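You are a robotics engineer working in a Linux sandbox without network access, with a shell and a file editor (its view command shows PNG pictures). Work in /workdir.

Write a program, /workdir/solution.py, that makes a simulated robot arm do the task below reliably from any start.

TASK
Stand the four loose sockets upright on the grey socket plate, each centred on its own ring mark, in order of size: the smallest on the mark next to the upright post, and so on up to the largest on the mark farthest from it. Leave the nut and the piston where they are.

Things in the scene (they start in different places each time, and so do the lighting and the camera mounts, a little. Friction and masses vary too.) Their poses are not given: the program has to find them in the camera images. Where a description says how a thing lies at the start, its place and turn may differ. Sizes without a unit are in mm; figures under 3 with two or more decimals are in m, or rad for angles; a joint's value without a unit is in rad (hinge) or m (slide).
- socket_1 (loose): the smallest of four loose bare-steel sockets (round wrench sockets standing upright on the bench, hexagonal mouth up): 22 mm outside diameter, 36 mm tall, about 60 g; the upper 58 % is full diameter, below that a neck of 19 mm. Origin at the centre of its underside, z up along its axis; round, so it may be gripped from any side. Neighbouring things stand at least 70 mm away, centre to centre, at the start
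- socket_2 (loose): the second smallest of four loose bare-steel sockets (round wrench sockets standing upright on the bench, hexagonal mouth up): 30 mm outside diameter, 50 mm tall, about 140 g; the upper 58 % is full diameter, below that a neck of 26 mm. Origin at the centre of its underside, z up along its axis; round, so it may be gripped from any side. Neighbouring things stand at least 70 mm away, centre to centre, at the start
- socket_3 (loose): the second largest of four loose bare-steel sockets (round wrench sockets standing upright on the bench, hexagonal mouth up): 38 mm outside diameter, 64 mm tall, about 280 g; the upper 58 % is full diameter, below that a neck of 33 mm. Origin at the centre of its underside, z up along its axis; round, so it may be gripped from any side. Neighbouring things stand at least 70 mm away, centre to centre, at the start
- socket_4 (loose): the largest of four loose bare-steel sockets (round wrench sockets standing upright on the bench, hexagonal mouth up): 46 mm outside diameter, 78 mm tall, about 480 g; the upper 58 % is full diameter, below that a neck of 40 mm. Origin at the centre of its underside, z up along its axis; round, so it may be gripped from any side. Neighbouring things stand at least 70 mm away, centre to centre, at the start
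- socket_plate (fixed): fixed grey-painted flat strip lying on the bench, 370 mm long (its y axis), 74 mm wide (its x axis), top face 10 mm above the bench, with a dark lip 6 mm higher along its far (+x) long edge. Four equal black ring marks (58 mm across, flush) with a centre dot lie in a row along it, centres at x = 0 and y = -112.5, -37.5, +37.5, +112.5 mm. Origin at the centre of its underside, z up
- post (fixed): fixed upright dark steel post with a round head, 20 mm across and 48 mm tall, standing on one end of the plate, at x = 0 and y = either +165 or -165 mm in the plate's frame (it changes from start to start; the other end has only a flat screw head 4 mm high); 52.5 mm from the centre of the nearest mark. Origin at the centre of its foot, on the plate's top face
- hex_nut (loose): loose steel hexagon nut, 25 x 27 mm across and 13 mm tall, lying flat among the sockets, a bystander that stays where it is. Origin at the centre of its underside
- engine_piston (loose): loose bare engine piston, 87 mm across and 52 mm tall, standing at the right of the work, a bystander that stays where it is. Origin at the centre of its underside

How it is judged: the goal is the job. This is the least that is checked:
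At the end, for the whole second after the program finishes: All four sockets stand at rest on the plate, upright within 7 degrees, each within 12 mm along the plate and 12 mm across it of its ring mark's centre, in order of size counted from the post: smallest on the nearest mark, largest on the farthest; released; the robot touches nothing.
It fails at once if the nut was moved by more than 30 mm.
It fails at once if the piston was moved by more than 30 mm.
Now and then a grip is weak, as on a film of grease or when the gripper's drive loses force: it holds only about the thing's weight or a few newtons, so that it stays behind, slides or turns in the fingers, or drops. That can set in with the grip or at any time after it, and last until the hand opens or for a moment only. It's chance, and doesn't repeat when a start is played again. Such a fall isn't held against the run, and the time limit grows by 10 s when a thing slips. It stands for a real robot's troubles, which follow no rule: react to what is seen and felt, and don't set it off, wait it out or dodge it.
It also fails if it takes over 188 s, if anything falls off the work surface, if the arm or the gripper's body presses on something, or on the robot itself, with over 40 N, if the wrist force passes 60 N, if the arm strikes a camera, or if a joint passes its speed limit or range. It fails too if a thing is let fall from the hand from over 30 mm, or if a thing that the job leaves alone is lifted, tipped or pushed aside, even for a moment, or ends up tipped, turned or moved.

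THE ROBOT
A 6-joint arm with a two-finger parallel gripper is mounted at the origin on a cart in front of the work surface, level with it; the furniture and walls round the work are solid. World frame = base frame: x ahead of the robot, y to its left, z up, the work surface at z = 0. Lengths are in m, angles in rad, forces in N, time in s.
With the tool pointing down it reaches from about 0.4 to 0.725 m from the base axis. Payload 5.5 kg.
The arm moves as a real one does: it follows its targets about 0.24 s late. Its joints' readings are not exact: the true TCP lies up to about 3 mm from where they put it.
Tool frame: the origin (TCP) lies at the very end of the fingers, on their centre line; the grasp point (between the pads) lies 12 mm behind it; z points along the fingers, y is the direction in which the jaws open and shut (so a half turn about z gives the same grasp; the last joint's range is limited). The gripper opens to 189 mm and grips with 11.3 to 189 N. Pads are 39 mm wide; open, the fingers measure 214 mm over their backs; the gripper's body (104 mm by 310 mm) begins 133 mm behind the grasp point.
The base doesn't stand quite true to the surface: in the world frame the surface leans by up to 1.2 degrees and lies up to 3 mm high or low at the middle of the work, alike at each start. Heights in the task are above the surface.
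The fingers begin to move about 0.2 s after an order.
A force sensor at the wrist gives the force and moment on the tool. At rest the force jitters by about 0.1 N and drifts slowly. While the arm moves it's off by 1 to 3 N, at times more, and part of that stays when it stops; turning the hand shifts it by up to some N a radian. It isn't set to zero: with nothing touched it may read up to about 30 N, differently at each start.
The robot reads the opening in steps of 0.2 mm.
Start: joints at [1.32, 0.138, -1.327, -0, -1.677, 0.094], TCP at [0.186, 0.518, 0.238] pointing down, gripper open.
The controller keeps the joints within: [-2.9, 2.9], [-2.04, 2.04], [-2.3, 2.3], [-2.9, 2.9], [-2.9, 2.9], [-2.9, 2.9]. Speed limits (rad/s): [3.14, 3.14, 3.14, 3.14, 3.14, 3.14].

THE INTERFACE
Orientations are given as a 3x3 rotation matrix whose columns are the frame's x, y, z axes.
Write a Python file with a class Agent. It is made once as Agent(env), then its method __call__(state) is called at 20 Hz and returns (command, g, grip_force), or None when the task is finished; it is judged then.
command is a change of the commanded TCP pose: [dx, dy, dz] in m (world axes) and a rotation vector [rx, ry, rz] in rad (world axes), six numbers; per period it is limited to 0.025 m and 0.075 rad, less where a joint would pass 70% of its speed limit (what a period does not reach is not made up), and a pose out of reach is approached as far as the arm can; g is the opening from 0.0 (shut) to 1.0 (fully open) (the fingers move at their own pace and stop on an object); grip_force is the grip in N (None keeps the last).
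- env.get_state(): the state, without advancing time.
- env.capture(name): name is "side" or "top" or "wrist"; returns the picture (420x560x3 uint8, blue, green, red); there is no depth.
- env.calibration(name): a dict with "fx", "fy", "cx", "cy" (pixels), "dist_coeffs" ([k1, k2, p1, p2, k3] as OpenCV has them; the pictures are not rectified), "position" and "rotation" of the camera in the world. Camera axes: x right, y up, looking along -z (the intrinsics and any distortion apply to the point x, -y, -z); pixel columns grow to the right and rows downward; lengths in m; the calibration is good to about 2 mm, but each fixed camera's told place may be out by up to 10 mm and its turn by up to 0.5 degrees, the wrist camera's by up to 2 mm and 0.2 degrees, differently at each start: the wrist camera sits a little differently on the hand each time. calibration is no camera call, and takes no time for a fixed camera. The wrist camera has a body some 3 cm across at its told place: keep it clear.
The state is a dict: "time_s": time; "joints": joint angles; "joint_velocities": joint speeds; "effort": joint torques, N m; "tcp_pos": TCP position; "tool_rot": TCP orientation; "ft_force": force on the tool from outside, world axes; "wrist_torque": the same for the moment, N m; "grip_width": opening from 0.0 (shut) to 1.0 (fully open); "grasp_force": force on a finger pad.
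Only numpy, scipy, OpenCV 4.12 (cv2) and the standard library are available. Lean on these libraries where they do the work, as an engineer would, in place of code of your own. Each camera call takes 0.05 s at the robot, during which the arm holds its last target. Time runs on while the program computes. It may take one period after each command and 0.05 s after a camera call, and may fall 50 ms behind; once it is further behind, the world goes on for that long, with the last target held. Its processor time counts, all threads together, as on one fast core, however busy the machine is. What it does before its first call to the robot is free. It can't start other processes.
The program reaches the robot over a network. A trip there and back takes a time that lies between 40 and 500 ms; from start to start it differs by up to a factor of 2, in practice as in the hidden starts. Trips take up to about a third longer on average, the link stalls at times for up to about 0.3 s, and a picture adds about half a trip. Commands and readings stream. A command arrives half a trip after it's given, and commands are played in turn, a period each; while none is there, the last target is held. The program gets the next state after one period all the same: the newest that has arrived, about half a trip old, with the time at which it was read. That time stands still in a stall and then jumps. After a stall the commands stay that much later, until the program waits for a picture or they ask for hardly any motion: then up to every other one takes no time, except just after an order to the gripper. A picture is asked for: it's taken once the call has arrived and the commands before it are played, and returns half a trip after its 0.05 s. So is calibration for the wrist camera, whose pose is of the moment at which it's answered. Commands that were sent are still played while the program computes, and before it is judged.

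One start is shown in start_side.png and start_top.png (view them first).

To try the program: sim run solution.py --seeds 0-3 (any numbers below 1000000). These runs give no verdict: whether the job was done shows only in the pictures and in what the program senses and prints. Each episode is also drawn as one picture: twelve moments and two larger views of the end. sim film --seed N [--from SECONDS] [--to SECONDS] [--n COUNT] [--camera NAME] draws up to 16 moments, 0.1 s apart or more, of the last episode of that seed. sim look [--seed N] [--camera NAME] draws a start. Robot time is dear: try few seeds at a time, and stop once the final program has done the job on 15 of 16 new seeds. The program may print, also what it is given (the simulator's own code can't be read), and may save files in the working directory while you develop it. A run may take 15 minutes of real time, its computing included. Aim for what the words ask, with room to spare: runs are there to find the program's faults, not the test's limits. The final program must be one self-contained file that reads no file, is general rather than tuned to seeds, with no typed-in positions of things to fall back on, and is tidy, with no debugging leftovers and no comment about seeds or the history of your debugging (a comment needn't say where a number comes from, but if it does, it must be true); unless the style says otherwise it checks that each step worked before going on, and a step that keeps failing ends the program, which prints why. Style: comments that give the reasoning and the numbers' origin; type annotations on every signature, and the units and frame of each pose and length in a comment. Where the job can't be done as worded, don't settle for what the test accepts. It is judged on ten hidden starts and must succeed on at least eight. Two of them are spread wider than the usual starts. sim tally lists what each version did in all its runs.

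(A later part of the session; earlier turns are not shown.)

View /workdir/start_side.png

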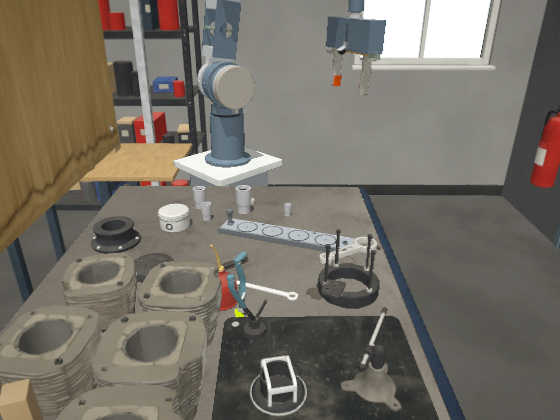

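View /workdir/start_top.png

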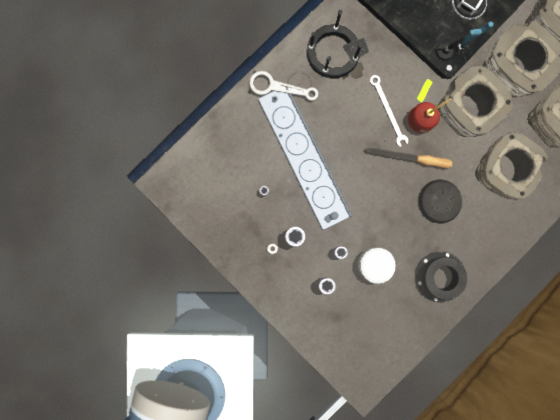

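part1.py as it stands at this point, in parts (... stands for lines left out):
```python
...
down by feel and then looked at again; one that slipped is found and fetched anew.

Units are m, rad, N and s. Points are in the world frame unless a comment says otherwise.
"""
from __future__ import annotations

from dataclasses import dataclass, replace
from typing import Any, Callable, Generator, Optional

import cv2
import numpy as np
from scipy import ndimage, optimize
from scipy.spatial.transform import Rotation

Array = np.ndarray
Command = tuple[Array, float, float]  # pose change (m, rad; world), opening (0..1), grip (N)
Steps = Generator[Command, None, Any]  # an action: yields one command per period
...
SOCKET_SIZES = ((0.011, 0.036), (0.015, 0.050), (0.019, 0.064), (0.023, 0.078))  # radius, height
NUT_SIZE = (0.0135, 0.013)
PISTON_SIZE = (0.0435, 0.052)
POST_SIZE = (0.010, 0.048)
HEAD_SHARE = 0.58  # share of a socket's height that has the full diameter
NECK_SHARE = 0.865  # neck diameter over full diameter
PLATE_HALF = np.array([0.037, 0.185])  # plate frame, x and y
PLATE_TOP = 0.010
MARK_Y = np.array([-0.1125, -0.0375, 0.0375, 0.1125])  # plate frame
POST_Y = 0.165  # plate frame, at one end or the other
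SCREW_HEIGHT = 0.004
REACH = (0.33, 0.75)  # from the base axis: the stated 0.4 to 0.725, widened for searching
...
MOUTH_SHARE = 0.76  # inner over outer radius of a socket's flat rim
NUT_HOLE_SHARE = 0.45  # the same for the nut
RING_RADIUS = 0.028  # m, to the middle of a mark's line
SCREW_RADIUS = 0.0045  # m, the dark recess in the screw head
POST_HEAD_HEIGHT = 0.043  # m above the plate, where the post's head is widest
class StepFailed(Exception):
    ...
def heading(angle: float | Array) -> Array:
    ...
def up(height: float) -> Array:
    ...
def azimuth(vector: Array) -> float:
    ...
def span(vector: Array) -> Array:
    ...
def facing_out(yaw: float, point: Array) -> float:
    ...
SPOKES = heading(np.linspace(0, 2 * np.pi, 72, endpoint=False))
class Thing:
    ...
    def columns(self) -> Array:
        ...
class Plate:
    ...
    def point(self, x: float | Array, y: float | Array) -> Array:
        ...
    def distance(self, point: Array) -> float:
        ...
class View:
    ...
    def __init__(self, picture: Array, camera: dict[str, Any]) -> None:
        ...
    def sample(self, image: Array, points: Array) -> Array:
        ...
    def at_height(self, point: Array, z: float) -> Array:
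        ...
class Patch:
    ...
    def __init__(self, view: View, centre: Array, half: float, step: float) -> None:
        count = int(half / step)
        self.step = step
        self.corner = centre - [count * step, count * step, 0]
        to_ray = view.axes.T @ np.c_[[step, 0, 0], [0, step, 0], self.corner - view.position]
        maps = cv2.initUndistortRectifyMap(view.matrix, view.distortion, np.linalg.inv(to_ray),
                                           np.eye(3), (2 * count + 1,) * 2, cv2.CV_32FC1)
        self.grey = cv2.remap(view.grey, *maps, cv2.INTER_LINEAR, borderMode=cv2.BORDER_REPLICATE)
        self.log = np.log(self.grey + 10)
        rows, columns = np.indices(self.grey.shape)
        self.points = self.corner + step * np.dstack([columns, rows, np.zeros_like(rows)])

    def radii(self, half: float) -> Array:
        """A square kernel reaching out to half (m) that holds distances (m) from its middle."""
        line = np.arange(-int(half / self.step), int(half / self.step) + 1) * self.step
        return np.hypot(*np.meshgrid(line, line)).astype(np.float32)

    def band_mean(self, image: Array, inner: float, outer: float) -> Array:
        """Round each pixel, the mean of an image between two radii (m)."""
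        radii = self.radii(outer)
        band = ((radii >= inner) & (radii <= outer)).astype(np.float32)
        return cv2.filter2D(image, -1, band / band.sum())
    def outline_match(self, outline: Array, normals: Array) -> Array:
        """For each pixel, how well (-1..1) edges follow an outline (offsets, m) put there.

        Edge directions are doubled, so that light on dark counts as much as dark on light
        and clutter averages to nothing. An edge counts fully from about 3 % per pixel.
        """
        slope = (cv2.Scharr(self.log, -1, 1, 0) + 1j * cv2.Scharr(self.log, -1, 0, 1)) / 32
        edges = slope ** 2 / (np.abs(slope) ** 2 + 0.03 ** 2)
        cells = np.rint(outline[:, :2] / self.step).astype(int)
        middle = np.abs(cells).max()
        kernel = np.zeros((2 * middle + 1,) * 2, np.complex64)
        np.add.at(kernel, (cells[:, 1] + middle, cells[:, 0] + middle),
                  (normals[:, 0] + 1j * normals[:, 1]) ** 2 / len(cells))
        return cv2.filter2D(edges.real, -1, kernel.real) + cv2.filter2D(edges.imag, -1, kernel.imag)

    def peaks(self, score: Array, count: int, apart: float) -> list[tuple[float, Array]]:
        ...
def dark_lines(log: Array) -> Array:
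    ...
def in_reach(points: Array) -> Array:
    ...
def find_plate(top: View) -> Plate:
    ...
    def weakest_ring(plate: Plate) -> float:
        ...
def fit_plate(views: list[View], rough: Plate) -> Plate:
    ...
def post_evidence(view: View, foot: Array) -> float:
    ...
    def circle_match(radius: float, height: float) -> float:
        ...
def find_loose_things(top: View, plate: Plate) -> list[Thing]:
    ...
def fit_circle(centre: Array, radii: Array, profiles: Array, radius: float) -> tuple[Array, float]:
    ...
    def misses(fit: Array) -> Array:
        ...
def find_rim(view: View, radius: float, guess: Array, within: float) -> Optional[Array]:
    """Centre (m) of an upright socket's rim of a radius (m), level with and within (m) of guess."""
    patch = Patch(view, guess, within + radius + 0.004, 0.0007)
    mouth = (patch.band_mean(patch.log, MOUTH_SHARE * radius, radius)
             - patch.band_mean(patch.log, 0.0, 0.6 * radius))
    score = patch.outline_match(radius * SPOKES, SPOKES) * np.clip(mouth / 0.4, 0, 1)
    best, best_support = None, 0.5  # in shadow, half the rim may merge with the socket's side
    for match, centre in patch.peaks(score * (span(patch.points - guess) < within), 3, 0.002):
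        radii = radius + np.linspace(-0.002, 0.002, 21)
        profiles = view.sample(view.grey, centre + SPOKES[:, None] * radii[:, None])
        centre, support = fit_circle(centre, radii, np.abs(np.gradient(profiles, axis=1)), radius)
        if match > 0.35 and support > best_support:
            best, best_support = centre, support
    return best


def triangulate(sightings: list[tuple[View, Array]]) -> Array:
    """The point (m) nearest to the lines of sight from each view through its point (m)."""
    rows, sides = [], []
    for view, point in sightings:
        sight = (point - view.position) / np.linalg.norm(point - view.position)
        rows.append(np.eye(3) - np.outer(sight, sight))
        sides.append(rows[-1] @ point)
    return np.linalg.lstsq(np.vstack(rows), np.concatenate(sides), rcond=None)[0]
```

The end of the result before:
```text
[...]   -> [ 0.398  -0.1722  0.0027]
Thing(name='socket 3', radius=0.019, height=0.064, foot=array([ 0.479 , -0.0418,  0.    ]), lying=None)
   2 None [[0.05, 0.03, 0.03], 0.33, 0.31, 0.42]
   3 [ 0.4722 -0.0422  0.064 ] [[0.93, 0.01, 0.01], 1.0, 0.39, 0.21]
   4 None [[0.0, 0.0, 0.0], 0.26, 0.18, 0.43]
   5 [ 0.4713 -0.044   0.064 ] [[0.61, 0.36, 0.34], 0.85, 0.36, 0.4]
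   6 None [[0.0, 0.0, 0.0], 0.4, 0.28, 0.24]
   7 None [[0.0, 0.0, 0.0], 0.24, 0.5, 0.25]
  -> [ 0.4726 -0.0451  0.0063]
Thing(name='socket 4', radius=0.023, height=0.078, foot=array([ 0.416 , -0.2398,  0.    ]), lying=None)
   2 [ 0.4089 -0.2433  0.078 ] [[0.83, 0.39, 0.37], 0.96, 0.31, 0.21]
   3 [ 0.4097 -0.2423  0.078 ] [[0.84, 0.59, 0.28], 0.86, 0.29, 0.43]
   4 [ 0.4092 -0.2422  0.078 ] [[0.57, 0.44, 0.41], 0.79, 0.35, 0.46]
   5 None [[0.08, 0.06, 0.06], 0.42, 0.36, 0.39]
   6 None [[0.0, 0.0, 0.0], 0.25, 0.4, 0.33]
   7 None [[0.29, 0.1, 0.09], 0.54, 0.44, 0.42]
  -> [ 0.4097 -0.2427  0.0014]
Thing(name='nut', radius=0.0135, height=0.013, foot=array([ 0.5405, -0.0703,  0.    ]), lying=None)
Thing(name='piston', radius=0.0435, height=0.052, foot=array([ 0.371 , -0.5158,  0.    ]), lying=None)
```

```bash
cd /workdir; python3 - <<'E'
s=open('part1.py').read()
old=s[s.index("    best, best_support = None, 0.5"):s.index("def triangulate")]
new='''    best, best_score = None, 1.15  # of 2: in shadow, a third of the rim merges with the side
    for match, centre in patch.peaks(score * (span(patch.points - guess) < within), 3, 0.002):
        radii = radius + np.linspace(-0.002, 0.002, 21)
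        profiles = view.sample(view.grey, centre + SPOKES[:, None] * radii[:, None])
        centre, support = fit_circle(centre, radii, np.abs(np.gradient(profiles, axis=1)), radius)
        if match + support > best_score:
            best, best_score = centre, match + support
    return best


def find_fallen(view: View, socket: Thing, guess: Array, within: float) -> Optional[tuple[Array, float]]:
    """A socket on its side: its middle (m), level with and within (m) of guess, and the
    direction (rad) of its mouth. The narrower neck tells the two ends apart."""
    patch = Patch(view, guess, within + socket.height, 0.0008)
    along = np.linspace(-0.48, 0.48, 40)
    width = socket.radius * np.where(along > 0.5 - HEAD_SHARE, 1.0, NECK_SHARE)
    across = np.linspace(-0.7, 0.7, 16) * socket.radius
    # The outline and its normals in the socket's frame, as x + iy with x towards the mouth.
    outline = np.r_[along * socket.height + 1j * width, along * socket.height - 1j * width,
                    socket.height / 2 + 1j * across, -socket.height / 2 + 1j * across]
    normals = np.r_[np.full(2 * len(along), 1j), np.ones(2 * len(across))]
    near = span(patch.points - guess) < within
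    best, best_score = None, 0.6
    for angle in np.radians(np.arange(0, 360, 4)):
        turned = [(z * np.exp(1j * angle)).view(float).reshape(-1, 2) for z in (outline, normals)]
        _, score, _, (column, row) = cv2.minMaxLoc(patch.outline_match(*turned) * near)
        if score > best_score:
            best, best_score = (patch.points[row, column], float(angle)), score
    return best


'''
s=s.replace(old,new)
s=s.replace('''        self.points = self.corner + step * np.dstack([columns, rows, np.zeros_like(rows)])
''','''        self.points = self.corner + step * np.dstack([columns, rows, np.zeros_like(rows)])

    @cached_property
    def edges(self) -> Array:
        """Edges as complex numbers of length up to 1, counting fully from about 3 % per pixel.

        Their directions are doubled, so that light on dark equals dark on light and clutter
        averages to nothing.
        """
        slope = (cv2.Scharr(self.log, -1, 1, 0) + 1j * cv2.Scharr(self.log, -1, 0, 1)) / 32
        return slope ** 2 / (np.abs(slope) ** 2 + 0.03 ** 2)
''')
a=s.index('        """For each pixel, how well'); b=s.index("        cells = np.rint(outline")
s=s[:a]+'        """For each pixel, how well (-1..1) edges follow an outline (offsets, m) put there."""\n'+s[b:]
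s=s.replace("        return cv2.filter2D(edges.real, -1, kernel.real) + cv2.filter2D(edges.imag, -1, kernel.imag)","        return (cv2.filter2D(self.edges.real, -1, kernel.real)\n                + cv2.filter2D(self.edges.imag, -1, kernel.imag))")
s=s.replace("from typing","from functools import cached_property\nfrom typing")
open('part1.py','w').write(s)
E
cat > part2.py <<'E'


# ---------------------------------------------------------------------------- moving

PERIOD = 0.05  # s
FULL_OPENING = 0.189  # m
PAD_HALF_WIDTH = 0.0195  # m, along tool x
GRIP = 22.0  # N: over four times the heaviest socket's weight, yet it slides before 60 N build up
FIRM_GRIP = 60.0  # N: to hold a socket level by one end
TRAVEL_SPEED = 0.40  # m/s at the peak, with the hand empty and high
NEAR_SPEED = 0.15  # m/s among the things: a socket that drops at this speed should stay upright
CREEP_SPEED = 0.005  # m/s: in the 0.6 s that it takes to react, the target runs on by 3 mm
TURN_SPEED = 1.2  # rad/s at the peak
TOUCH_FORCE = 3.0  # N: above the sensor's error while creeping
BUMP_FORCE = 15.0  # N: above its error at speed


@dataclass(frozen=True)
class Pose:
    """A tool pose whose jaws move level."""

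    position: Array  # m: the TCP
    yaw: float  # rad: direction of tool x, the camera's side of the hand
    tilt: float = 0.0  # rad: how far the fingers point from straight down towards yaw

    @property
    def rotation(self) -> Array:
        """The tool's axes in the world, as columns."""
        return Rotation.from_euler("ZXY", [self.yaw, np.pi, self.tilt]).as_matrix()

    def raised(self, height: float) -> Pose:
        """The same pose, higher by height (m)."""
        return replace(self, position=self.position + up(height))

    def at_height(self, z: float) -> Pose:
        """The same pose with the TCP at world height z (m)."""
        return self.raised(z - self.position[2])

    def towards(self, other: Pose, share: float) -> Pose:
        """The pose a share (0..1) of the way to another."""
        return Pose(self.position + share * (other.position - self.position),
                    self.yaw + share * (other.yaw - self.yaw),
                    self.tilt + share * (other.tilt - self.tilt))


def hand_points(opening: float) -> Array:
    """Points (m, tool frame) on the fingers and the body's underside at an opening (m)."""
    # Distance from the tip and thickness (m); pictures show the fingers bowing out higher up.
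    profile = ((0.0, 0.0125), (0.04, 0.0125), (0.052, 0.018), (0.065, 0.023), (0.1, 0.023))
    fingers = [(x, side * (opening / 2 + depth), -back) for back, thickness in profile
               for x in np.linspace(-PAD_HALF_WIDTH, PAD_HALF_WIDTH, 5)
               for side in (-1, 1) for depth in (0.0, thickness)]
    body = [(x, y, -0.145) for x in (-0.052, 0.052) for y in np.linspace(-0.155, 0.155, 17)]
    return np.array(fingers + body)


def clearance(points: Array, columns: Array) -> float:
    """The least gap (m) between points (..., 3; m) and cylinders as Thing.columns gives them."""
    offsets = points.reshape(-1, 1, 3) - columns[:, :3]
    return float(np.maximum(span(offsets) - columns[:, 3], offsets[..., 2]).min())


def hand_clearance(pose: Pose, opening: float, columns: Array) -> float:
    """The least gap (m) between the hand at an opening (m) and the cylinders."""
    return clearance(pose.position + hand_points(opening) @ pose.rotation.T, columns)


def roomiest_pose(position: Array, yaw: float, opening: float, columns: Array) -> Pose:
    """The upright pose at a TCP position (m) with room for the fingers, near to a yaw (rad)."""
    def merit(pose: Pose) -> float:
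        # 15 mm is three times what the errors add up to; more is not worth a turn.
        return min(hand_clearance(pose, opening, columns), 0.015) - 0.002 * abs(pose.yaw - yaw)

    return max((Pose(position, yaw + turn) for turn in np.radians(np.arange(-90, 91, 5))), key=merit)


class Arm:
    """Motions, gripper and wrist camera, on top of the stream of pose changes."""

    def __init__(self, env: Any) -> None:
        self.env = env
        camera = env.calibration("wrist")
        self.state = env.get_state()
        rotation = self.state["tool_rot"]
        # The camera's mount (m, tool frame) is fixed, which saves a network trip per picture.
        self.camera = {**camera, "rotation": rotation.T @ camera["rotation"],
                       "position": rotation.T @ (camera["position"] - self.state["tcp_pos"])}
        self.target = Pose(np.array(self.state["tcp_pos"]), azimuth(rotation[:, 0]))
        self.opening = FULL_OPENING  # m, as ordered
        self.grip = GRIP  # N, as ordered

    @property
    def width(self) -> float:
        """The measured opening (m)."""
        return self.state["grip_width"] * FULL_OPENING

    def step(self, pose: Pose) -> Steps:
        """One period that takes the target to a pose close by."""
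        turn = Rotation.from_matrix(pose.rotation @ self.target.rotation.T).as_rotvec()
        change = np.r_[pose.position - self.target.position, turn]
        self.target = pose
        yield change, self.opening / FULL_OPENING, self.grip

    def wait_for(self, done: Callable[[], bool], patience: float) -> Steps:
        """Hold still until a condition is met, for patience (s) at most; returns whether it was."""
        for _ in range(round(patience / PERIOD)):
            yield from self.step(self.target)
            if done():
                return True
        return False

    def move(self, goal: Pose, speed: float, holding: Optional[Thing] = None) -> Steps:
        """Go straight to a pose at a peak speed (m/s); fails on a bump or if the load is lost."""
        start, force = self.target, self.state["ft_force"]
        turn = np.hypot(goal.yaw - start.yaw, goal.tilt - start.tilt)
        length = np.linalg.norm(goal.position - start.position)
        # Half a cosine wave peaks at pi/2 times its mean speed; the root keeps it to 1.2 m/s^2.
        duration = max(np.pi / 2 * max(length / speed, turn / TURN_SPEED), 2 * np.sqrt(length))
        for phase in np.linspace(0, np.pi, int(duration / PERIOD) + 2)[1:]:
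            yield from self.step(start.towards(goal, (1 - np.cos(phase)) / 2))
            if holding and not self.holds(holding):
                holding.foot = np.r_[self.state["tcp_pos"][:2], holding.foot[2]]
                raise StepFailed("it slipped out of the fingers")
            if (force - self.state["ft_force"]) @ (goal.position - start.position) > BUMP_FORCE * length:
                yield from self.give_way()
                raise StepFailed("the hand bumped into something")

    def give_way(self) -> Steps:
        """Take the target, which runs ahead of the arm, back to where a contact was felt."""
        start, goal = self.target, replace(self.target, position=np.array(self.state["tcp_pos"]))
        periods = int(np.linalg.norm(goal.position - start.position) / 0.015) + 1
        for share in np.linspace(0, 1, periods + 1)[1:]:
            yield from self.step(start.towards(goal, share))

    def settle(self) -> Steps:
        """Wait until the arm rests at its target."""
        def arrived() -> bool:
            return (np.linalg.norm(self.state["tcp_pos"] - self.target.position) < 0.002
                    and np.abs(self.state["joint_velocities"]).max() < 0.01)

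        if not (yield from self.wait_for(arrived, 2.5)):
            # The controller drops what it cannot reach, so its target is where the arm is.
            self.target = replace(self.target, position=np.array(self.state["tcp_pos"]))
            raise StepFailed("the arm did not reach its target")

    def creep_down(self, floor: float) -> Steps:
        """Sink until something bears the load or the TCP is at height floor (m)."""
        yield from self.settle()
        free, read_at = self.state["ft_force"][2], None
        while self.state["tcp_pos"][2] > floor and self.target.position[2] > floor - 0.005:
            if self.state["ft_force"][2] - free > TOUCH_FORCE:
                break
            # While the link stalls nothing can be felt, so the hand waits.
            stalled, read_at = self.state["time_s"] == read_at, self.state["time_s"]
            yield from self.step(self.target.raised(0.0 if stalled else -CREEP_SPEED * PERIOD))
        yield from self.give_way()

    def holds(self, socket: Thing) -> bool:
        """Whether the fingers stand as far apart as the socket is wide."""
        return 2 * NECK_SHARE * socket.radius - 0.002 < self.width < 2 * socket.radius + 0.003

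    def close_on(self, socket: Thing, grip: float) -> Steps:
        """Grip with a force (N), closing at 40 mm/s so that the first finger only nudges it."""
        self.grip = grip
        while self.opening > 2 * socket.radius - 0.002:
            self.opening -= 0.04 * PERIOD
            yield from self.step(self.target)
        self.opening = 0.0
        yield from self.wait_for(lambda: self.state["grasp_force"] > 0.7 * grip, 1.5)
        if not self.holds(socket):
            raise StepFailed(f"the fingers stopped at {1000 * self.width:.0f} mm")

    def open_to(self, opening: float) -> Steps:
        """Set the fingers to an opening (m) and wait until they are there."""
        self.opening = opening
        if not (yield from self.wait_for(lambda: abs(self.width - opening) < 0.002, 3.0)):
            raise StepFailed("the fingers did not open")

    def look_at(self, point: Array, yaw: float, z: float) -> Steps:
        """Return a View from above a point (m), with the hand at a yaw (rad) and height z (m).

        From straight above, a wrong height does not shift what is seen.
        """
        position = point - Pose(point, yaw).rotation @ self.camera["position"]
        position[:2] *= np.clip(span(position), 0.39, 0.71) / span(position)  # the arm's reach
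        self.opening = FULL_OPENING  # keeps the fingers out of the picture
        yield from self.move(Pose(position, yaw).at_height(z), TRAVEL_SPEED)
        return (yield from self.look())

    def look(self) -> Steps:
        """Return a View from the wrist camera, once the arm is at rest."""
        yield from self.settle()
        picture = self.env.capture("wrist")
        self.state = self.env.get_state()
        position, rotation = self.state["tcp_pos"], self.state["tool_rot"]
        return View(picture, {**self.camera, "rotation": rotation @ self.camera["rotation"],
                              "position": position + rotation @ self.camera["position"]})


# ---------------------------------------------------------------------------- the job

SURVEY_Z = 0.20  # m, TCP height from which the whole plate fits into the wrist picture
CRUISE_Z = 0.125  # m, TCP height about 30 mm above the tallest socket on the plate
GRIP_DEPTH = 0.020  # m from the rim down to the fingertips: on the full diameter of every socket
LOW_LIFT = PLATE_TOP + GRIP_DEPTH + 0.006  # m: even slid to the fingertips, it clears the plate
HIGH_LIFT = 0.11  # m: over everything, when there is no way round
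GRASP_PLAY = 0.016  # m of opening beyond the diameter: twice the error of camera plus arm
RELEASE_PLAY = 0.010  # m of opening beyond the diameter when letting go
HEIGHT_DOUBT = 0.007  # m: how far a height found with the cameras may be out
ON_MARK = 0.006  # m: half of what the task allows
ATTEMPTS = 5  # failures of one step after which the program gives up


class Agent:
    """Runs the job as one generator that is advanced once per period."""

    def __init__(self, env: Any) -> None:
        cv2.setNumThreads(1)  # the time of all threads counts
        self.env = env
        self.arm = Arm(env)
        self.plate: Plate
        self.bench: Array  # z = bench @ (x, y, 1), m
        self.things: list[Thing] = []
        self.marks: dict[Thing, Array] = {}  # each socket's mark, m
        self.start_places: Array  # m, where the sockets stood: known to be bare bench
        self.picked_at: Optional[Pose] = None  # while the fingers are closed
        self.steps = self.run()

    def __call__(self, state: dict[str, Any]) -> Optional[Command]:
        self.arm.state = state
        return next(self.steps, None)

    def run(self) -> Steps:
        """Survey, then place sockets until a last look shows all four on their marks."""
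        try:
            yield from self.persist("survey", self.survey)
            pending = list(self.marks)
            for _ in range(ATTEMPTS):
                while pending:
                    socket = min(pending, key=self.difficulty)
                    yield from self.persist(socket.name, lambda: self.place(socket), socket)
                    pending.remove(socket)
                pending = yield from self.persist("last look", self.misplaced)
                if not pending:
                    print("Done: all four sockets stand on their marks.")
                    return
            raise StepFailed("the sockets do not stay on their marks")
        except StepFailed as failure:
            print(f"Giving up: {failure}.")

    def persist(self, name: str, step: Callable[[], Steps], socket: Optional[Thing] = None) -> Steps:
        """Repeat a step until it works, freeing the hand of the socket after each failure."""
        for _ in range(ATTEMPTS):
            try:
                return (yield from step())
            except StepFailed as failure:
                print(f"{self.arm.state['time_s']:.1f} s, {name}: {failure}.")
            if socket:
                yield from self.free_hand(socket)
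        raise StepFailed(f"{name} failed {ATTEMPTS} times")

    # Knowing where things are

    def survey(self) -> Steps:
        """Measure the plate, the post's end, the loose things and the bench's lean."""
        top = View(self.env.capture("top"), self.env.calibration("top"))
        rough = find_plate(top)
        self.things = find_loose_things(top, rough)
        sockets, parked = self.things[:len(SOCKET_SIZES)], self.arm.target
        # Four views at one yaw, so that the camera mount's error cancels in the heights:
        # two over the sockets and two over the plate (plate frame, m).
        views = []
        for x, y in ((-0.02, 0.07), (-0.02, -0.07), (-0.14, -0.09), (-0.14, 0.09)):
            views.append((yield from self.arm.look_at(rough.point(x, y), rough.yaw, SURVEY_Z)))
        try:
            self.plate = fit_plate(views[:2], rough)
            evidence = sum(end * post_evidence(view, self.plate.point(0.0, end * POST_Y))
                           for view in views[:2] for end in (-1, 1))
            if abs(evidence) < 0.4:
                raise StepFailed("the post cannot be told from the screw")
        except StepFailed:
            yield from self.arm.move(parked, TRAVEL_SPEED)  # out of the top camera's sight
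            raise
        end = np.sign(evidence)
        self.marks = dict(zip(sockets, self.plate.point(0.0, -end * MARK_Y)))

        # The top camera's error is nearly a pure shift, which the plate has just revealed.
        for thing in self.things:
            thing.foot[:2] += (self.plate.centre - rough.centre)[:2]
        feet = list(self.plate.point(0.0, MARK_Y) - up(PLATE_TOP))
        for socket in sockets:
            rims = [(view, find_rim(view, socket.radius, socket.foot + up(socket.height), 0.015))
                    for view in views]
            rims = [(view, rim) for view, rim in rims if rim is not None]
            if len(rims) > 1:
                socket.foot = triangulate(rims) - up(socket.height)
                feet.append(socket.foot)
        self.bench = fit_bench(np.array(feet))
        for thing in self.things:
            thing.foot = self.support(thing.foot)
        self.start_places = np.array([socket.foot for socket in sockets])
        self.things.append(Thing("post", *POST_SIZE, self.plate.point(0.0, end * POST_Y)))

    def support(self, point: Array) -> Array:
        """The point (m) of the bench or the plate under a point (m)."""
        z = self.bench @ [*point[:2], 1] + (PLATE_TOP if self.plate.distance(point) < 0 else 0)
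        return np.r_[point[:2], z]

    def obstacles(self, socket: Thing) -> Array:
        """All things but this socket, as Thing.columns gives them."""
        return np.vstack([thing.columns() for thing in self.things if thing is not socket])

    def spot_upright(self, view: View, socket: Thing, guess: Array, within: float) -> bool:
        """Look for the socket standing within (m) of guess (m); if it is there, note its place."""
        for z in self.levels(guess, within):
            rim = find_rim(view, socket.radius, np.r_[guess[:2], z + socket.height], within)
            if rim is not None and clearance(self.support(rim), self.obstacles(socket)) > 0:
                socket.foot, socket.lying = self.support(rim), None
                return True
        return False

    def spot_fallen(self, view: View, socket: Thing, guess: Array, within: float) -> bool:
        """Look for the socket lying within (m) of guess (m); if it is there, note its pose."""
        for z in self.levels(guess, within):
            found = find_fallen(view, socket, np.r_[guess[:2], z + socket.radius], within)
            if found and clearance(self.support(found[0]), self.obstacles(socket)) > 0:
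                socket.foot, socket.lying = self.support(found[0]), found[1]
                return True
        return False

    def levels(self, guess: Array, within: float) -> list[float]:
        """Heights (m) that a thing within (m) of guess (m) may rest on, the likelier first."""
        z, outside = self.support(guess)[2], self.plate.distance(guess)
        return [z] if abs(outside) > within else [z, z + np.sign(outside) * PLATE_TOP]

    def locate(self, socket: Thing) -> Steps:
        """Find the socket from straight above, searching outwards from where it was last known."""
        grid = [self.plate.point(x, y) for x in (-0.22, -0.08, 0.06) for y in (-0.21, -0.07, 0.07, 0.21)]
        for place in [socket.foot] + sorted(grid, key=lambda point: span(point - socket.foot)):
            view = yield from self.arm.look_at(place, self.plate.yaw, CRUISE_Z)
            if self.spot_upright(view, socket, place, 0.02):
                return
            for spot in (self.spot_upright, self.spot_fallen):
                # A second look rules out shadows, which move with the arm, and a rolling socket.
                if spot(view, socket, place, 0.11):
                    closer = yield from self.arm.look_at(socket.foot, self.plate.yaw + 0.3, CRUISE_Z)
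                    if spot(closer, socket, socket.foot, 0.01):
                        return
        raise StepFailed("it is nowhere to be seen")

    def misplaced(self) -> Steps:
        """Return the sockets that are not seen standing on their marks."""
        view = yield from self.arm.look_at(self.plate.centre, self.plate.yaw, SURVEY_Z)
        wrong = []
        for socket, mark in self.marks.items():
            if not self.on_mark(view, socket):
                closer = yield from self.arm.look_at(mark, self.plate.yaw, CRUISE_Z)
                if not self.on_mark(closer, socket):
                    wrong.append(socket)
        return wrong

    def on_mark(self, view: View, socket: Thing) -> bool:
        """Whether a view shows the socket standing centred on its mark."""
        mark = self.marks[socket]
        return self.spot_upright(view, socket, mark, 0.02) and span(socket.foot - mark) < ON_MARK

    # Planning

    def low_route(self, socket: Thing, goal: Array) -> Optional[Array]:
        """The corner (m) of the shortest two-legged way round all things to goal (m), if any."""
        columns = self.obstacles(socket)
        # The fingers' corners sweep wider than the socket, but only tall things are in their way.
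        tips = socket.foot[2] + LOW_LIFT + socket.height - GRIP_DEPTH
        corners = np.hypot(socket.radius + 0.0125, PAD_HALF_WIDTH)
        columns[:, 3] += np.where(columns[:, 2] > tips - 0.01, corners + 0.008, socket.radius + 0.015)
        columns[:, 2] = np.inf  # nothing is passed over, lest the socket drop onto it
        middle = (socket.foot + goal) / 2
        turns = np.vstack([middle] + [middle + r * SPOKES[::4] for r in np.arange(0.02, 0.17, 0.02)])
        # A turn stays over the stretch of bench where the sockets stood, away from its edge.
        depth = max(self.plate.distance(place) for place in [socket.foot, *self.start_places])
        for turn in sorted(turns, key=lambda point: span(point - socket.foot) + span(point - goal)):
            way = np.vstack([np.linspace(socket.foot, turn, 40), np.linspace(turn, goal, 40)])
            if 0.39 < span(turn) < 0.72 and self.plate.distance(turn) < depth and clearance(way, columns) > 0:
                return turn
        return None

    def difficulty(self, socket: Thing) -> tuple[bool, bool, float]:
        """Sort key: hemmed-in sockets wait until their neighbours are gone, the rest go nearest first."""
        room = hand_clearance(self.grasp_pose(socket), 2 * socket.radius + GRASP_PLAY, self.obstacles(socket))
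        return room < 0.008, self.low_route(socket, self.marks[socket]) is None, self.plate.distance(socket.foot)

    def grasp_pose(self, socket: Thing) -> Pose:
        """The pose that holds a standing socket by its top, so that it hangs upright."""
        return roomiest_pose(socket.foot + up(socket.height - GRIP_DEPTH), self.plate.yaw,
                             2 * socket.radius + GRASP_PLAY, self.obstacles(socket))

    # Handling

    def place(self, socket: Thing) -> Steps:
        """Bring a socket from wherever it is to its mark, and see that it stands there."""
        arm, mark = self.arm, self.support(self.marks[socket])
        yield from self.locate(socket)
        if socket.lying is not None:
            yield from self.stand_up(socket)
            yield from self.locate(socket)
            if socket.lying is not None:
                raise StepFailed("it fell over again")
        if span(socket.foot - mark) < ON_MARK / 2:
            return

        grasp, turn = self.grasp_pose(socket), self.low_route(socket, mark)
        yield from self.pick(socket, grasp)
        held = yield from self.rim_in_hand(socket)
        # The same camera saw the mark and the rim, so its error drops out of their difference.
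        goal = roomiest_pose(mark + up(socket.height - GRIP_DEPTH), self.plate.yaw,
                             2 * socket.radius + RELEASE_PLAY, self.obstacles(socket))
        goal = replace(goal, position=goal.position - goal.rotation @ [*held[:2], 0])
        z = goal.position[2] - PLATE_TOP + (HIGH_LIFT if turn is None else LOW_LIFT)

        yield from arm.move(grasp.raised(LOW_LIFT), NEAR_SPEED, socket)
        if (yield from self.has_slid(socket, held)):
            raise StepFailed("it slid in the fingers")
        if turn is None:
            yield from arm.move(grasp.at_height(z), NEAR_SPEED, socket)
        elif span(turn - (socket.foot + mark) / 2) > 0.001:
            yield from arm.move(Pose(turn, goal.yaw).at_height(z), NEAR_SPEED, socket)
        yield from arm.move(goal.at_height(z), NEAR_SPEED, socket)
        socket.foot, self.picked_at = mark, goal  # from here on, the mark is the place to let go
        slid = yield from self.has_slid(socket, held)
        yield from self.set_down(socket, goal, HEIGHT_DOUBT + (GRIP_DEPTH if slid else 0.0))
        yield from self.withdraw()
        if not self.on_mark((yield from arm.look_at(mark, self.plate.yaw, CRUISE_Z)), socket):
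            raise StepFailed("it does not stand on its mark")

    def pick(self, socket: Thing, grasp: Pose) -> Steps:
        """Come down on the socket from above and grip it."""
        # In a tight spot the fingers give up some of their play, down to 3 mm a side.
        opening = 2 * socket.radius + GRASP_PLAY
        opening -= 2 * np.clip(0.005 - hand_clearance(grasp, opening, self.obstacles(socket)), 0, 0.005)
        self.arm.opening = opening
        yield from self.arm.move(grasp.at_height(CRUISE_Z), TRAVEL_SPEED)
        yield from self.arm.open_to(opening)
        yield from self.arm.move(grasp, NEAR_SPEED)
        yield from self.arm.settle()
        self.picked_at = grasp
        yield from self.arm.close_on(socket, GRIP)

    def rim_in_hand(self, socket: Thing) -> Steps:
        """Return the centre (m, tool frame) of the held socket's rim, taken at the grip's depth."""
        view = yield from self.arm.look()
        tcp = self.arm.state["tcp_pos"]
        rim = find_rim(view, socket.radius, tcp + up(GRIP_DEPTH), 0.012)
        if rim is None:
            raise StepFailed("it is not seen upright between the fingers")
        return self.arm.state["tool_rot"].T @ (rim - tcp)

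    def has_slid(self, socket: Thing, held: Array) -> Steps:
        """Return whether the rim has left the place (m, tool frame) where it was gripped."""
        # The camera looks at it 20 degrees aslant, so 1.5 mm sideways means 4 mm down.
        return bool(span((yield from self.rim_in_hand(socket)) - held) > 0.0015)

    def set_down(self, socket: Thing, pose: Pose, doubt: float) -> Steps:
        """Lower the socket by feel, starting doubt (m) above the expected pose, and let go."""
        self.arm.grip = GRIP
        yield from self.arm.move(pose.raised(doubt), NEAR_SPEED, socket)
        yield from self.arm.creep_down(pose.position[2] - HEIGHT_DOUBT)
        yield from self.arm.open_to(2 * socket.radius + RELEASE_PLAY)
        self.picked_at = None

    def withdraw(self) -> Steps:
        """Rise clear of all things and point the fingers down."""
        yield from self.arm.move(self.arm.target.at_height(max(CRUISE_Z, self.arm.target.position[2])), TRAVEL_SPEED)
        yield from self.arm.move(replace(self.arm.target, tilt=0.0), TRAVEL_SPEED)

    def free_hand(self, socket: Thing) -> Steps:
        """After a failure, put back a socket that is still held, and rise with an empty hand."""
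        arm, home = self.arm, self.picked_at
        if home and np.linalg.norm(arm.target.position - home.position) < HEIGHT_DOUBT:
            yield from arm.open_to(max(arm.width, 2 * socket.radius) + RELEASE_PLAY)
        elif home and arm.holds(socket):
            try:
                if span(arm.target.position - home.position) > 0.005:
                    above = home.raised(HIGH_LIFT)
                    yield from arm.move(arm.target.at_height(above.position[2]), NEAR_SPEED, socket)
                    yield from arm.move(above, NEAR_SPEED, socket)
                yield from self.set_down(socket, home, HEIGHT_DOUBT + GRIP_DEPTH)
            except StepFailed:
                if arm.holds(socket):
                    raise
        self.picked_at = None
        yield from self.withdraw()

    def stand_up(self, socket: Thing) -> Steps:
        """Lay a fallen socket where there is room, grip it aslant and turn it upright."""
        arm = self.arm
        yaw = facing_out(socket.lying, socket.foot)
        mouth = np.sign(np.cos(yaw - socket.lying))  # +1 if the mouth points along tool x
        # The tips reach past its axis, and stay above the plate's 6 mm lip.
        tips = up(max(socket.radius - 0.008, 0.007))
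        grasp = Pose(socket.foot + tips, yaw)
        foot, yaw = self.turning_place(socket, mouth)
        laid = Pose(foot + tips, yaw)
        way = np.linspace(socket.foot, foot, 40)
        lift = LOW_LIFT if clearance(way + up(LOW_LIFT - 0.01), self.obstacles(socket) + [0, 0, 0, 0.05]) > 0 else HIGH_LIFT
        yield from self.pick(socket, grasp)
        yield from arm.move(grasp.raised(lift), NEAR_SPEED, socket)
        yield from arm.move(laid.raised(lift), NEAR_SPEED, socket)
        socket.foot, self.picked_at = foot, laid
        yield from self.set_down(socket, laid, HEIGHT_DOUBT)

        # The open fingers stay on both sides of it while the hand leans, so it cannot roll off.
        slanted, upright = turning_poses(socket, foot, yaw, mouth)
        yield from arm.move(slanted.raised(0.004), NEAR_SPEED)
        yield from arm.creep_down(slanted.position[2])
        self.picked_at = arm.target
        yield from arm.close_on(socket, FIRM_GRIP)
        z = upright.position[2] + socket.radius + 0.01  # its lower edge swings through below
        yield from arm.move(slanted.at_height(z), NEAR_SPEED, socket)
        yield from arm.move(upright.at_height(z), NEAR_SPEED, socket)
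        self.picked_at = upright
        yield from self.set_down(socket, upright, HEIGHT_DOUBT)
        yield from self.withdraw()

    def turning_place(self, socket: Thing, mouth: float) -> tuple[Array, float]:
        """The bench point (m) and yaw (rad) with the most room for the hand to lean both ways.

        The hand leans about at right angles to the arm, which keeps the wrist within reach.
        """
        columns, opening = self.obstacles(socket), 2 * socket.radius + RELEASE_PLAY

        def merit(choice: tuple[Array, float]) -> float:
            foot, yaw = choice
            room = min(hand_clearance(pose, opening, columns) for pose in turning_poses(socket, foot, yaw, mouth))
            around = min(clearance(foot, columns), self.plate.distance(foot)) - socket.radius - 0.025
            return min(room, around, 0.025) - 0.02 * span(foot - socket.foot)

        feet = [self.support(a + share * (b - a)) for a in self.start_places for b in self.start_places
                for share in (0.2, 0.4)]
        return max(((foot, azimuth(foot) + side * turn) for foot in feet if span(foot) > 0.4
                    for side in (-1, 1) for turn in np.radians([75, 90, 105])), key=merit)
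E
python3 - <<'E'
a=open('/workdir/part1.py').read(); b=open('/workdir/part2.py').read()
a+='''

def fit_bench(feet: Array) -> Array:
    """The plane z = result @ (x, y, 1) through points (m) on the bench, each good to 2 mm."""
    def misses(plane: Array) -> Array:
        # The stated lean of up to 1.2 degrees (0.02) holds a slope that the points leave open.
        return np.r_[(feet[:, :2] @ plane[:2] + plane[2] - feet[:, 2]) / 0.002, plane[:2] / 0.02]

    return optimize.least_squares(misses, np.zeros(3), loss="soft_l1").x
'''
b=b.replace('''class Arm:''','''def turning_poses(socket: Thing, foot: Array, yaw: float, mouth: float) -> tuple[Pose, Pose]:
    """The pose that grips a socket lying over foot (m) and the one that stands it there.

    It lies along yaw (rad), the mouth forwards (+1) or backwards (-1). The hand leans 45 degrees
    over the mouth, then as far the other way: a quarter turn with its body clear of the bench.
    """
    axis, half_pad = mouth * heading(yaw), PAD_HALF_WIDTH * np.sqrt(0.5)
    # The TCP's place (m) along the socket from its underside, and above its axis. One corner of
    # the pads stays 3 mm above the bench before the turn, the other 5 mm after it.
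    along = max(0.75 * socket.height - half_pad, half_pad + 0.005)
    above = half_pad - min(socket.radius - 0.003, 0.012)
    return (Pose(foot + (along - socket.height / 2) * axis + up(socket.radius + above), yaw, -mouth * np.pi / 4),
            Pose(foot + up(along) - above * axis, yaw, mouth * np.pi / 4))


class Arm:''')
open('/workdir/solution.py','w').write(a+b)
E
cat > dbg.py <<'E'

# ---- test instrumentation
import pickle
np.set_printoptions(precision=4,suppress=True,linewidth=200)
_A=Agent; _LOG=[]; _FR=find_rim; _FF=find_fallen; _VI=View.__init__
def _vi(s,p,c): _VI(s,p,c); s.raw=(p,c)
View.__init__=_vi
def find_rim(v,*a):
    r=_FR(v,*a); _LOG.append(('rim',v.raw,a,r)); return r
def find_fallen(v,s,*a):
    r=_FF(v,s,*a); _LOG.append(('fallen',v.raw,(s.radius,s.height,*a),r)); print('  fallen',r); return r
_CD=Arm.creep_down
def _cd(s,floor):
    yield from _CD(s,floor); print(f"  {s.state['time_s']:.1f} touch at {1000*(s.target.position[2]-floor-HEIGHT_DOUBT):.1f} mm")
Arm.creep_down=_cd
class Agent(_A):
    def __init__(s,env):
        super().__init__(env); s.S=[]; s.id=int(env.calibration('top')['position'][0]*1e6)
    def __call__(s,st):
        s.S.append(st); r=super().__call__(st)
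        if r is None or (st['time_s']>180 and len(s.S)%50==0):
            print('id',s.id,'bench',s.bench,'err mm',[np.round(1000*span(k.foot-m),1).item() for k,m in s.marks.items()])
            pickle.dump((_LOG,s.S),open(f'data/r{s.id}.pkl','wb'))
        return r
    def rim_in_hand(s,k):
        r=yield from super().rim_in_hand(k); print(f"  {s.arm.state['time_s']:.1f}",k.name,'in hand',(1000*r[:2]).round(1),round(1000*s.arm.width,1),round(s.arm.state['grasp_force'],1),'z',round(s.arm.target.position[2],3)); return r
E
cat solution.py dbg.py > test.py; sim run test.py --seeds 0-1
```

```text
seed 0: ran (96.59 s, 0.82 s of it while the program computed)
  peaks (forces smoothed over 0.04 s; joint_speed as a share of its limit): {'wrist_N': 40.82, 'joint_speed': 0.29}
  printed:
      18.9 socket 4 in hand [0.7 0.9] 45.7 22.0 z 0.061
      20.6 socket 4 in hand [0.7 0.9] 45.7 22.0 z 0.097
      24.8 socket 4 in hand [0.6 0.9] 45.7 22.0 z 0.101
      28.7 touch at -1.6 mm
      39.7 socket 1 in hand [0.  0.9] 21.6 22.0 z 0.016
      41.4 socket 1 in hand [0.1 0.9] 21.6 22.0 z 0.052
    45.0 s, socket 1: it is not seen upright between the fingers.
      51.5 touch at -1.1 mm
      61.5 socket 2 in hand [0.5 0.9] 29.6 18.9 z 0.033
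      63.3 socket 2 in hand [0.6 0.9] 29.6 18.9 z 0.069
      66.9 socket 2 in hand [0.6 0.8] 29.6 18.9 z 0.071
      70.2 touch at -0.8 mm
      80.7 socket 3 in hand [1.1 0.8] 37.5 22.0 z 0.049
      82.4 socket 3 in hand [1.2 0.8] 37.5 22.0 z 0.085
      86.7 socket 3 in hand [1.3 0.9] 37.5 22.0 z 0.086
      89.8 touch at 0.5 mm
    Done: all four sockets stand on their marks.
    id 409414 bench [ 0.0162  0.0058 -0.0024] err mm [0.5, 1.4, 1.9, 1.3]
seed 1: ran (114.57 s, 0.9 s of it while the program computed)
  peaks (forces smoothed over 0.04 s; joint_speed as a share of its limit): {'wrist_N': 29.63, 'joint_speed': 0.28}
  printed:
      18.2 socket 3 in hand [ 0.6 -1. ] 37.7 22.0 z 0.048
      19.9 socket 3 in hand [ 2.5 -1.1] 37.5 22.0 z 0.084
    19.9 s, socket 3: it slid in the fingers.
      25.9 touch at 5.3 mm
      33.2 socket 3 in hand [ 0.6 -0.9] 37.7 22.0 z 0.048
      34.9 socket 3 in hand [ 0.7 -1. ] 37.7 22.0 z 0.084
      37.1 socket 3 in hand [ 0.6 -1. ] 37.7 22.0 z 0.085
      40.3 touch at 0.0 mm
      50.3 socket 2 in hand [-0.1 -0.9] 29.6 22.0 z 0.032
      52.0 socket 2 in hand [-0.1 -0.9] 29.6 22.0 z 0.068
      56.9 socket 2 in hand [-0.  -0.9] 29.6 22.0 z 0.072
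      60.3 touch at -1.4 mm
      70.4 socket 1 in hand [ 0.2 -0.9] 22.0 1.5 z 0.017
    72.2 s, socket 1: it is not seen upright between the fingers.
      79.0 socket 1 in hand [ 0.1 -0.9] 21.6 22.0 z 0.017
      80.7 socket 1 in hand [ 0.2 -0.8] 21.6 22.0 z 0.053
      85.6 socket 1 in hand [ 0.1 -0.9] 21.6 22.0 z 0.058
      89.3 touch at -2.6 mm
      99.0 socket 4 in hand [ 0.8 -1. ] 45.7 22.0 z 0.062
      100.7 socket 4 in hand [ 0.8 -1. ] 45.7 22.0 z 0.098
      104.6 socket 4 in hand [ 0.8 -1. ] 45.7 22.0 z 0.098
      107.7 touch at 0.7 mm
    Done: all four sockets stand on their marks.
    id 404311 bench [ 0.0178  0.0026 -0.0052] err mm [0.7, 1.1, 1.2, 1.1]
seed 0 drawn, picture: /workdir/pics/film_6_0.png
seed 1 drawn, picture: /workdir/pics/film_6_1.png
2 run
```

View /workdir/pics/film_6_0.png

```bash
cd /workdir; cat > t2.py <<'E'
import pickle,glob,sys
from solution import *
import solution as so
np.set_printoptions(precision=4,suppress=True,linewidth=200)
fc=so.fit_circle; pk=Patch.peaks; log=[]
def f(*a):
    r=fc(*a); log.append(round(r[1],2)); return r
def p(s,*a):
    r=pk(s,*a); log.append([round(x[0],2) for x in r]); return r
so.fit_circle=f; Patch.peaks=p
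T=[]
for i in sys.argv[1:]:
    L,S=pickle.load(open(f'data/r{i}.pkl','rb'))
    for k,raw,a,r in L:
        if k!='rim' or a[2]==.015: continue
        v=View(*raw); log.clear(); r=find_rim(v,*a)
        P=Patch(v,a[1],a[0]*2.2,a[0]*2.2/80.01); im=cv2.cvtColor(P.grey.astype('u1'),cv2.COLOR_GRAY2BGR)
        if r is not None:
            for q in (r+a[0]*SPOKES[::4]-P.corner)/P.step: cv2.circle(im,(round(q[0]),round(q[1])),1,(0,0,255),-1)
        cv2.putText(im,str(log[0][:2])+str(log[1:3]),(0,12),0,.38,(0,255,0) if r is not None else (0,0,255)); T.append((log[0][0]+log[1],im))
T=[t[1] for t in sorted(T,key=lambda t:t[0])][:50]
while len(T)%10: T.append(T[0]*0)
cv2.imwrite('m.png',np.vstack([np.hstack(T[i:i+10]) for i in range(0,len(T),10)]))
E
python3 t2.py 409414 404311
python3 - <<'E'
import pickle,numpy as np
L,S=pickle.load(open('/workdir/data/r409414.pkl','rb'))
for s in S:
    if 27.6<s['time_s']<30: print(s['time_s'],(s['tcp_pos'][2]*1000).round(2),(s['ft_force']-S[0]['ft_force']).round(1),round(s['grasp_force'],1))
E
```

View /workdir/m.png

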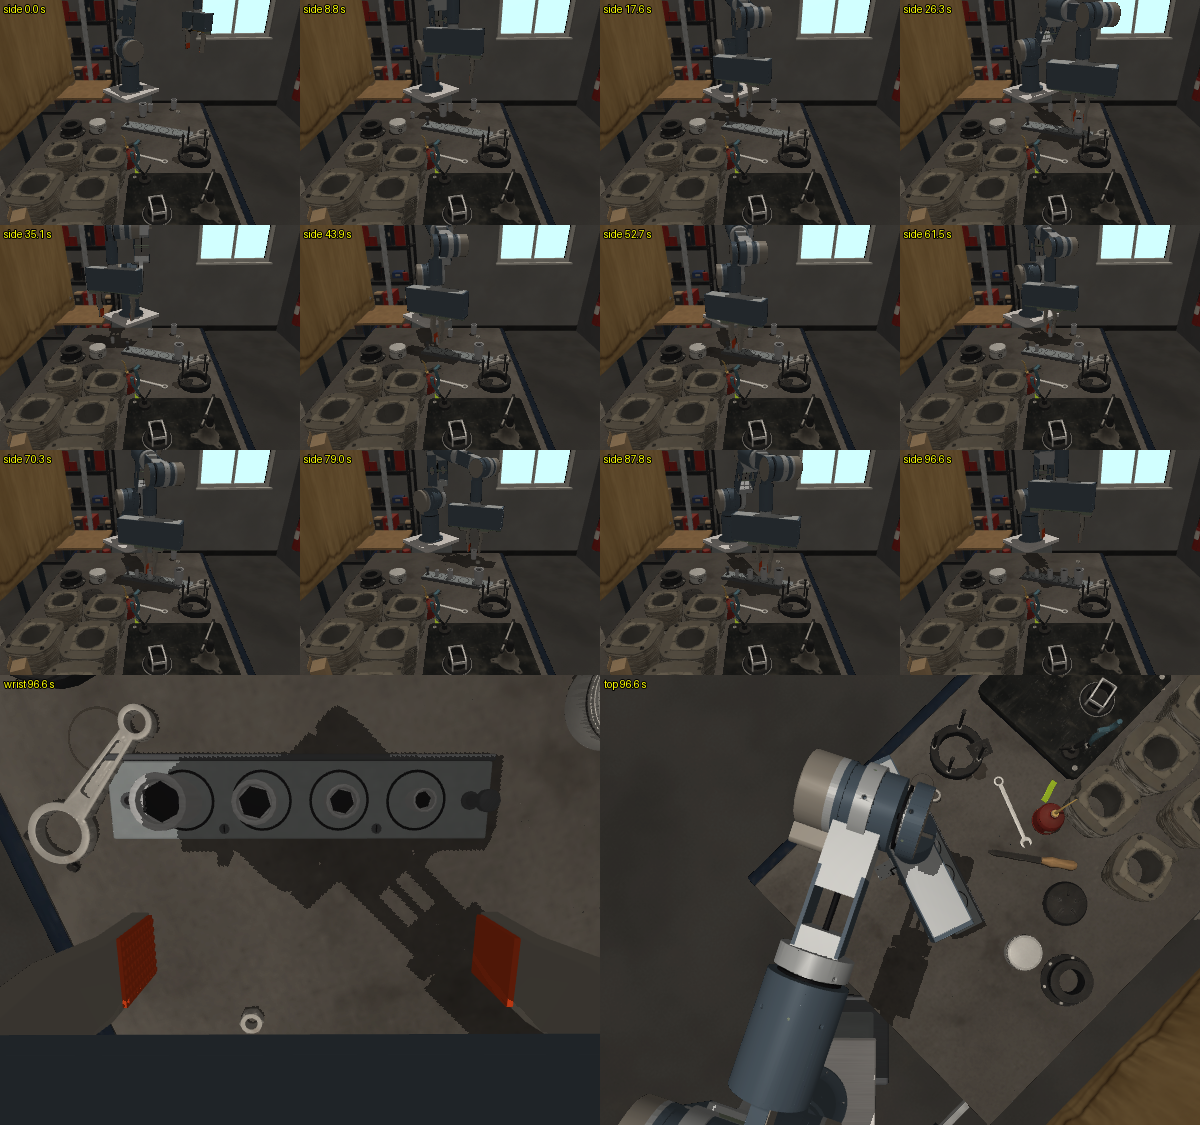

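```text
27.625 77.89 [ 0.4 -1.2 -4.2] 22.0
27.6833 77.69 [ 0.2 -1.1 -4.7] 22.0
27.7333 77.5 [ 0.2 -1.1 -4.4] 22.0
27.7833 77.31 [ 0.1 -0.9 -4.3] 22.0
27.825 77.14 [-0.  -1.2 -4.4] 22.0
27.8667 76.97 [-0.  -1.4 -4.3] 22.0
27.9333 76.53 [-0.3 -1.4 -4.3] 22.0
27.9833 76.14 [-0.3 -1.4 -4.4] 22.0
28.0333 75.84 [ 0.1 -1.1 -4. ] 22.0
28.075 75.63 [ 0.1 -1.2 -3.9] 22.0
28.1167 75.44 [-0.1 -1.1 -4.2] 22.0
28.1833 75.14 [ 0.1 -1.2 -4.4] 22.0
28.2333 74.91 [ 0.  -1.3 -4.6] 22.0
28.2833 74.68 [-0.2 -1.1 -4.2] 22.0
28.3333 74.45 [ 0.3 -1.  -4.3] 22.0
28.375 74.25 [ 0.5 -1.3 -4.1] 22.0
28.4167 74.05 [-0.1 -1.  -3.9] 22.0
28.4167 74.05 [-0.1 -1.  -3.9] 22.0
28.4167 74.05 [-0.1 -1.  -3.9] 22.0
28.4167 74.05 [-0.1 -1.  -3.9] 22.0
28.4167 74.05 [-0.1 -1.  -3.9] 22.0
28.6833 73.63 [-4.   0.1 17.7] 22.0
28.7083 73.62 [-4.3  0.2 19.7] 22.0
28.7667 73.61 [-4.3  2.3 23.6] 22.0
28.8333 73.6 [-4.9  3.2 26.8] 22.0
28.875 73.59 [-5.4  3.2 28.2] 22.0
28.9167 73.58 [-5.9  3.1 30. ] 22.0
28.9833 73.57 [-6.4  3.6 33.7] 22.1
29.0333 73.55 [-7.1  3.7 36.8] 22.1
29.075 73.54 [-7.3  3.7 38.7] 22.1
29.1333 73.53 [-8.1  3.8 39.9] 22.1
29.175 73.53 [-7.8  3.9 39.9] 22.1
29.2333 73.53 [-7.8  4.1 39.8] 22.1
29.275 73.53 [-7.8  3.8 39.8] 22.1
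29.3333 73.28 [ 6.3 -3.1  1.6] 0.0
29.3833 73.09 [ 0.3 -1.2  0. ] 0.0
29.4167 73.11 [ 2.2 -2.   0.9] 0.0
29.475 73.11 [ 1.2 -1.4  0.7] 0.0
29.5333 73.1 [ 0.4 -1.1  0.4] 0.0
29.575 73.09 [-0.  -1.2  0. ] 0.0
29.6167 73.08 [-0.1 -1.1 -0.4] 0.0
29.65 73.09 [ 0.4 -1.1 -0.2] 0.0
29.725 73.09 [ 0.3 -1.  -0.1] 0.0
29.7583 73.09 [ 0.3 -0.9  0.2] 0.0
29.8167 73.09 [ 0.  -1.   0.1] 0.0
29.875 73.09 [ 0.7 -0.7 -0.1] 0.0
29.9333 73.09 [ 0.8 -1.   0. ] 0.0
29.9833 73.78 [ 0.1 -0.6 -2.3] 0.0
```

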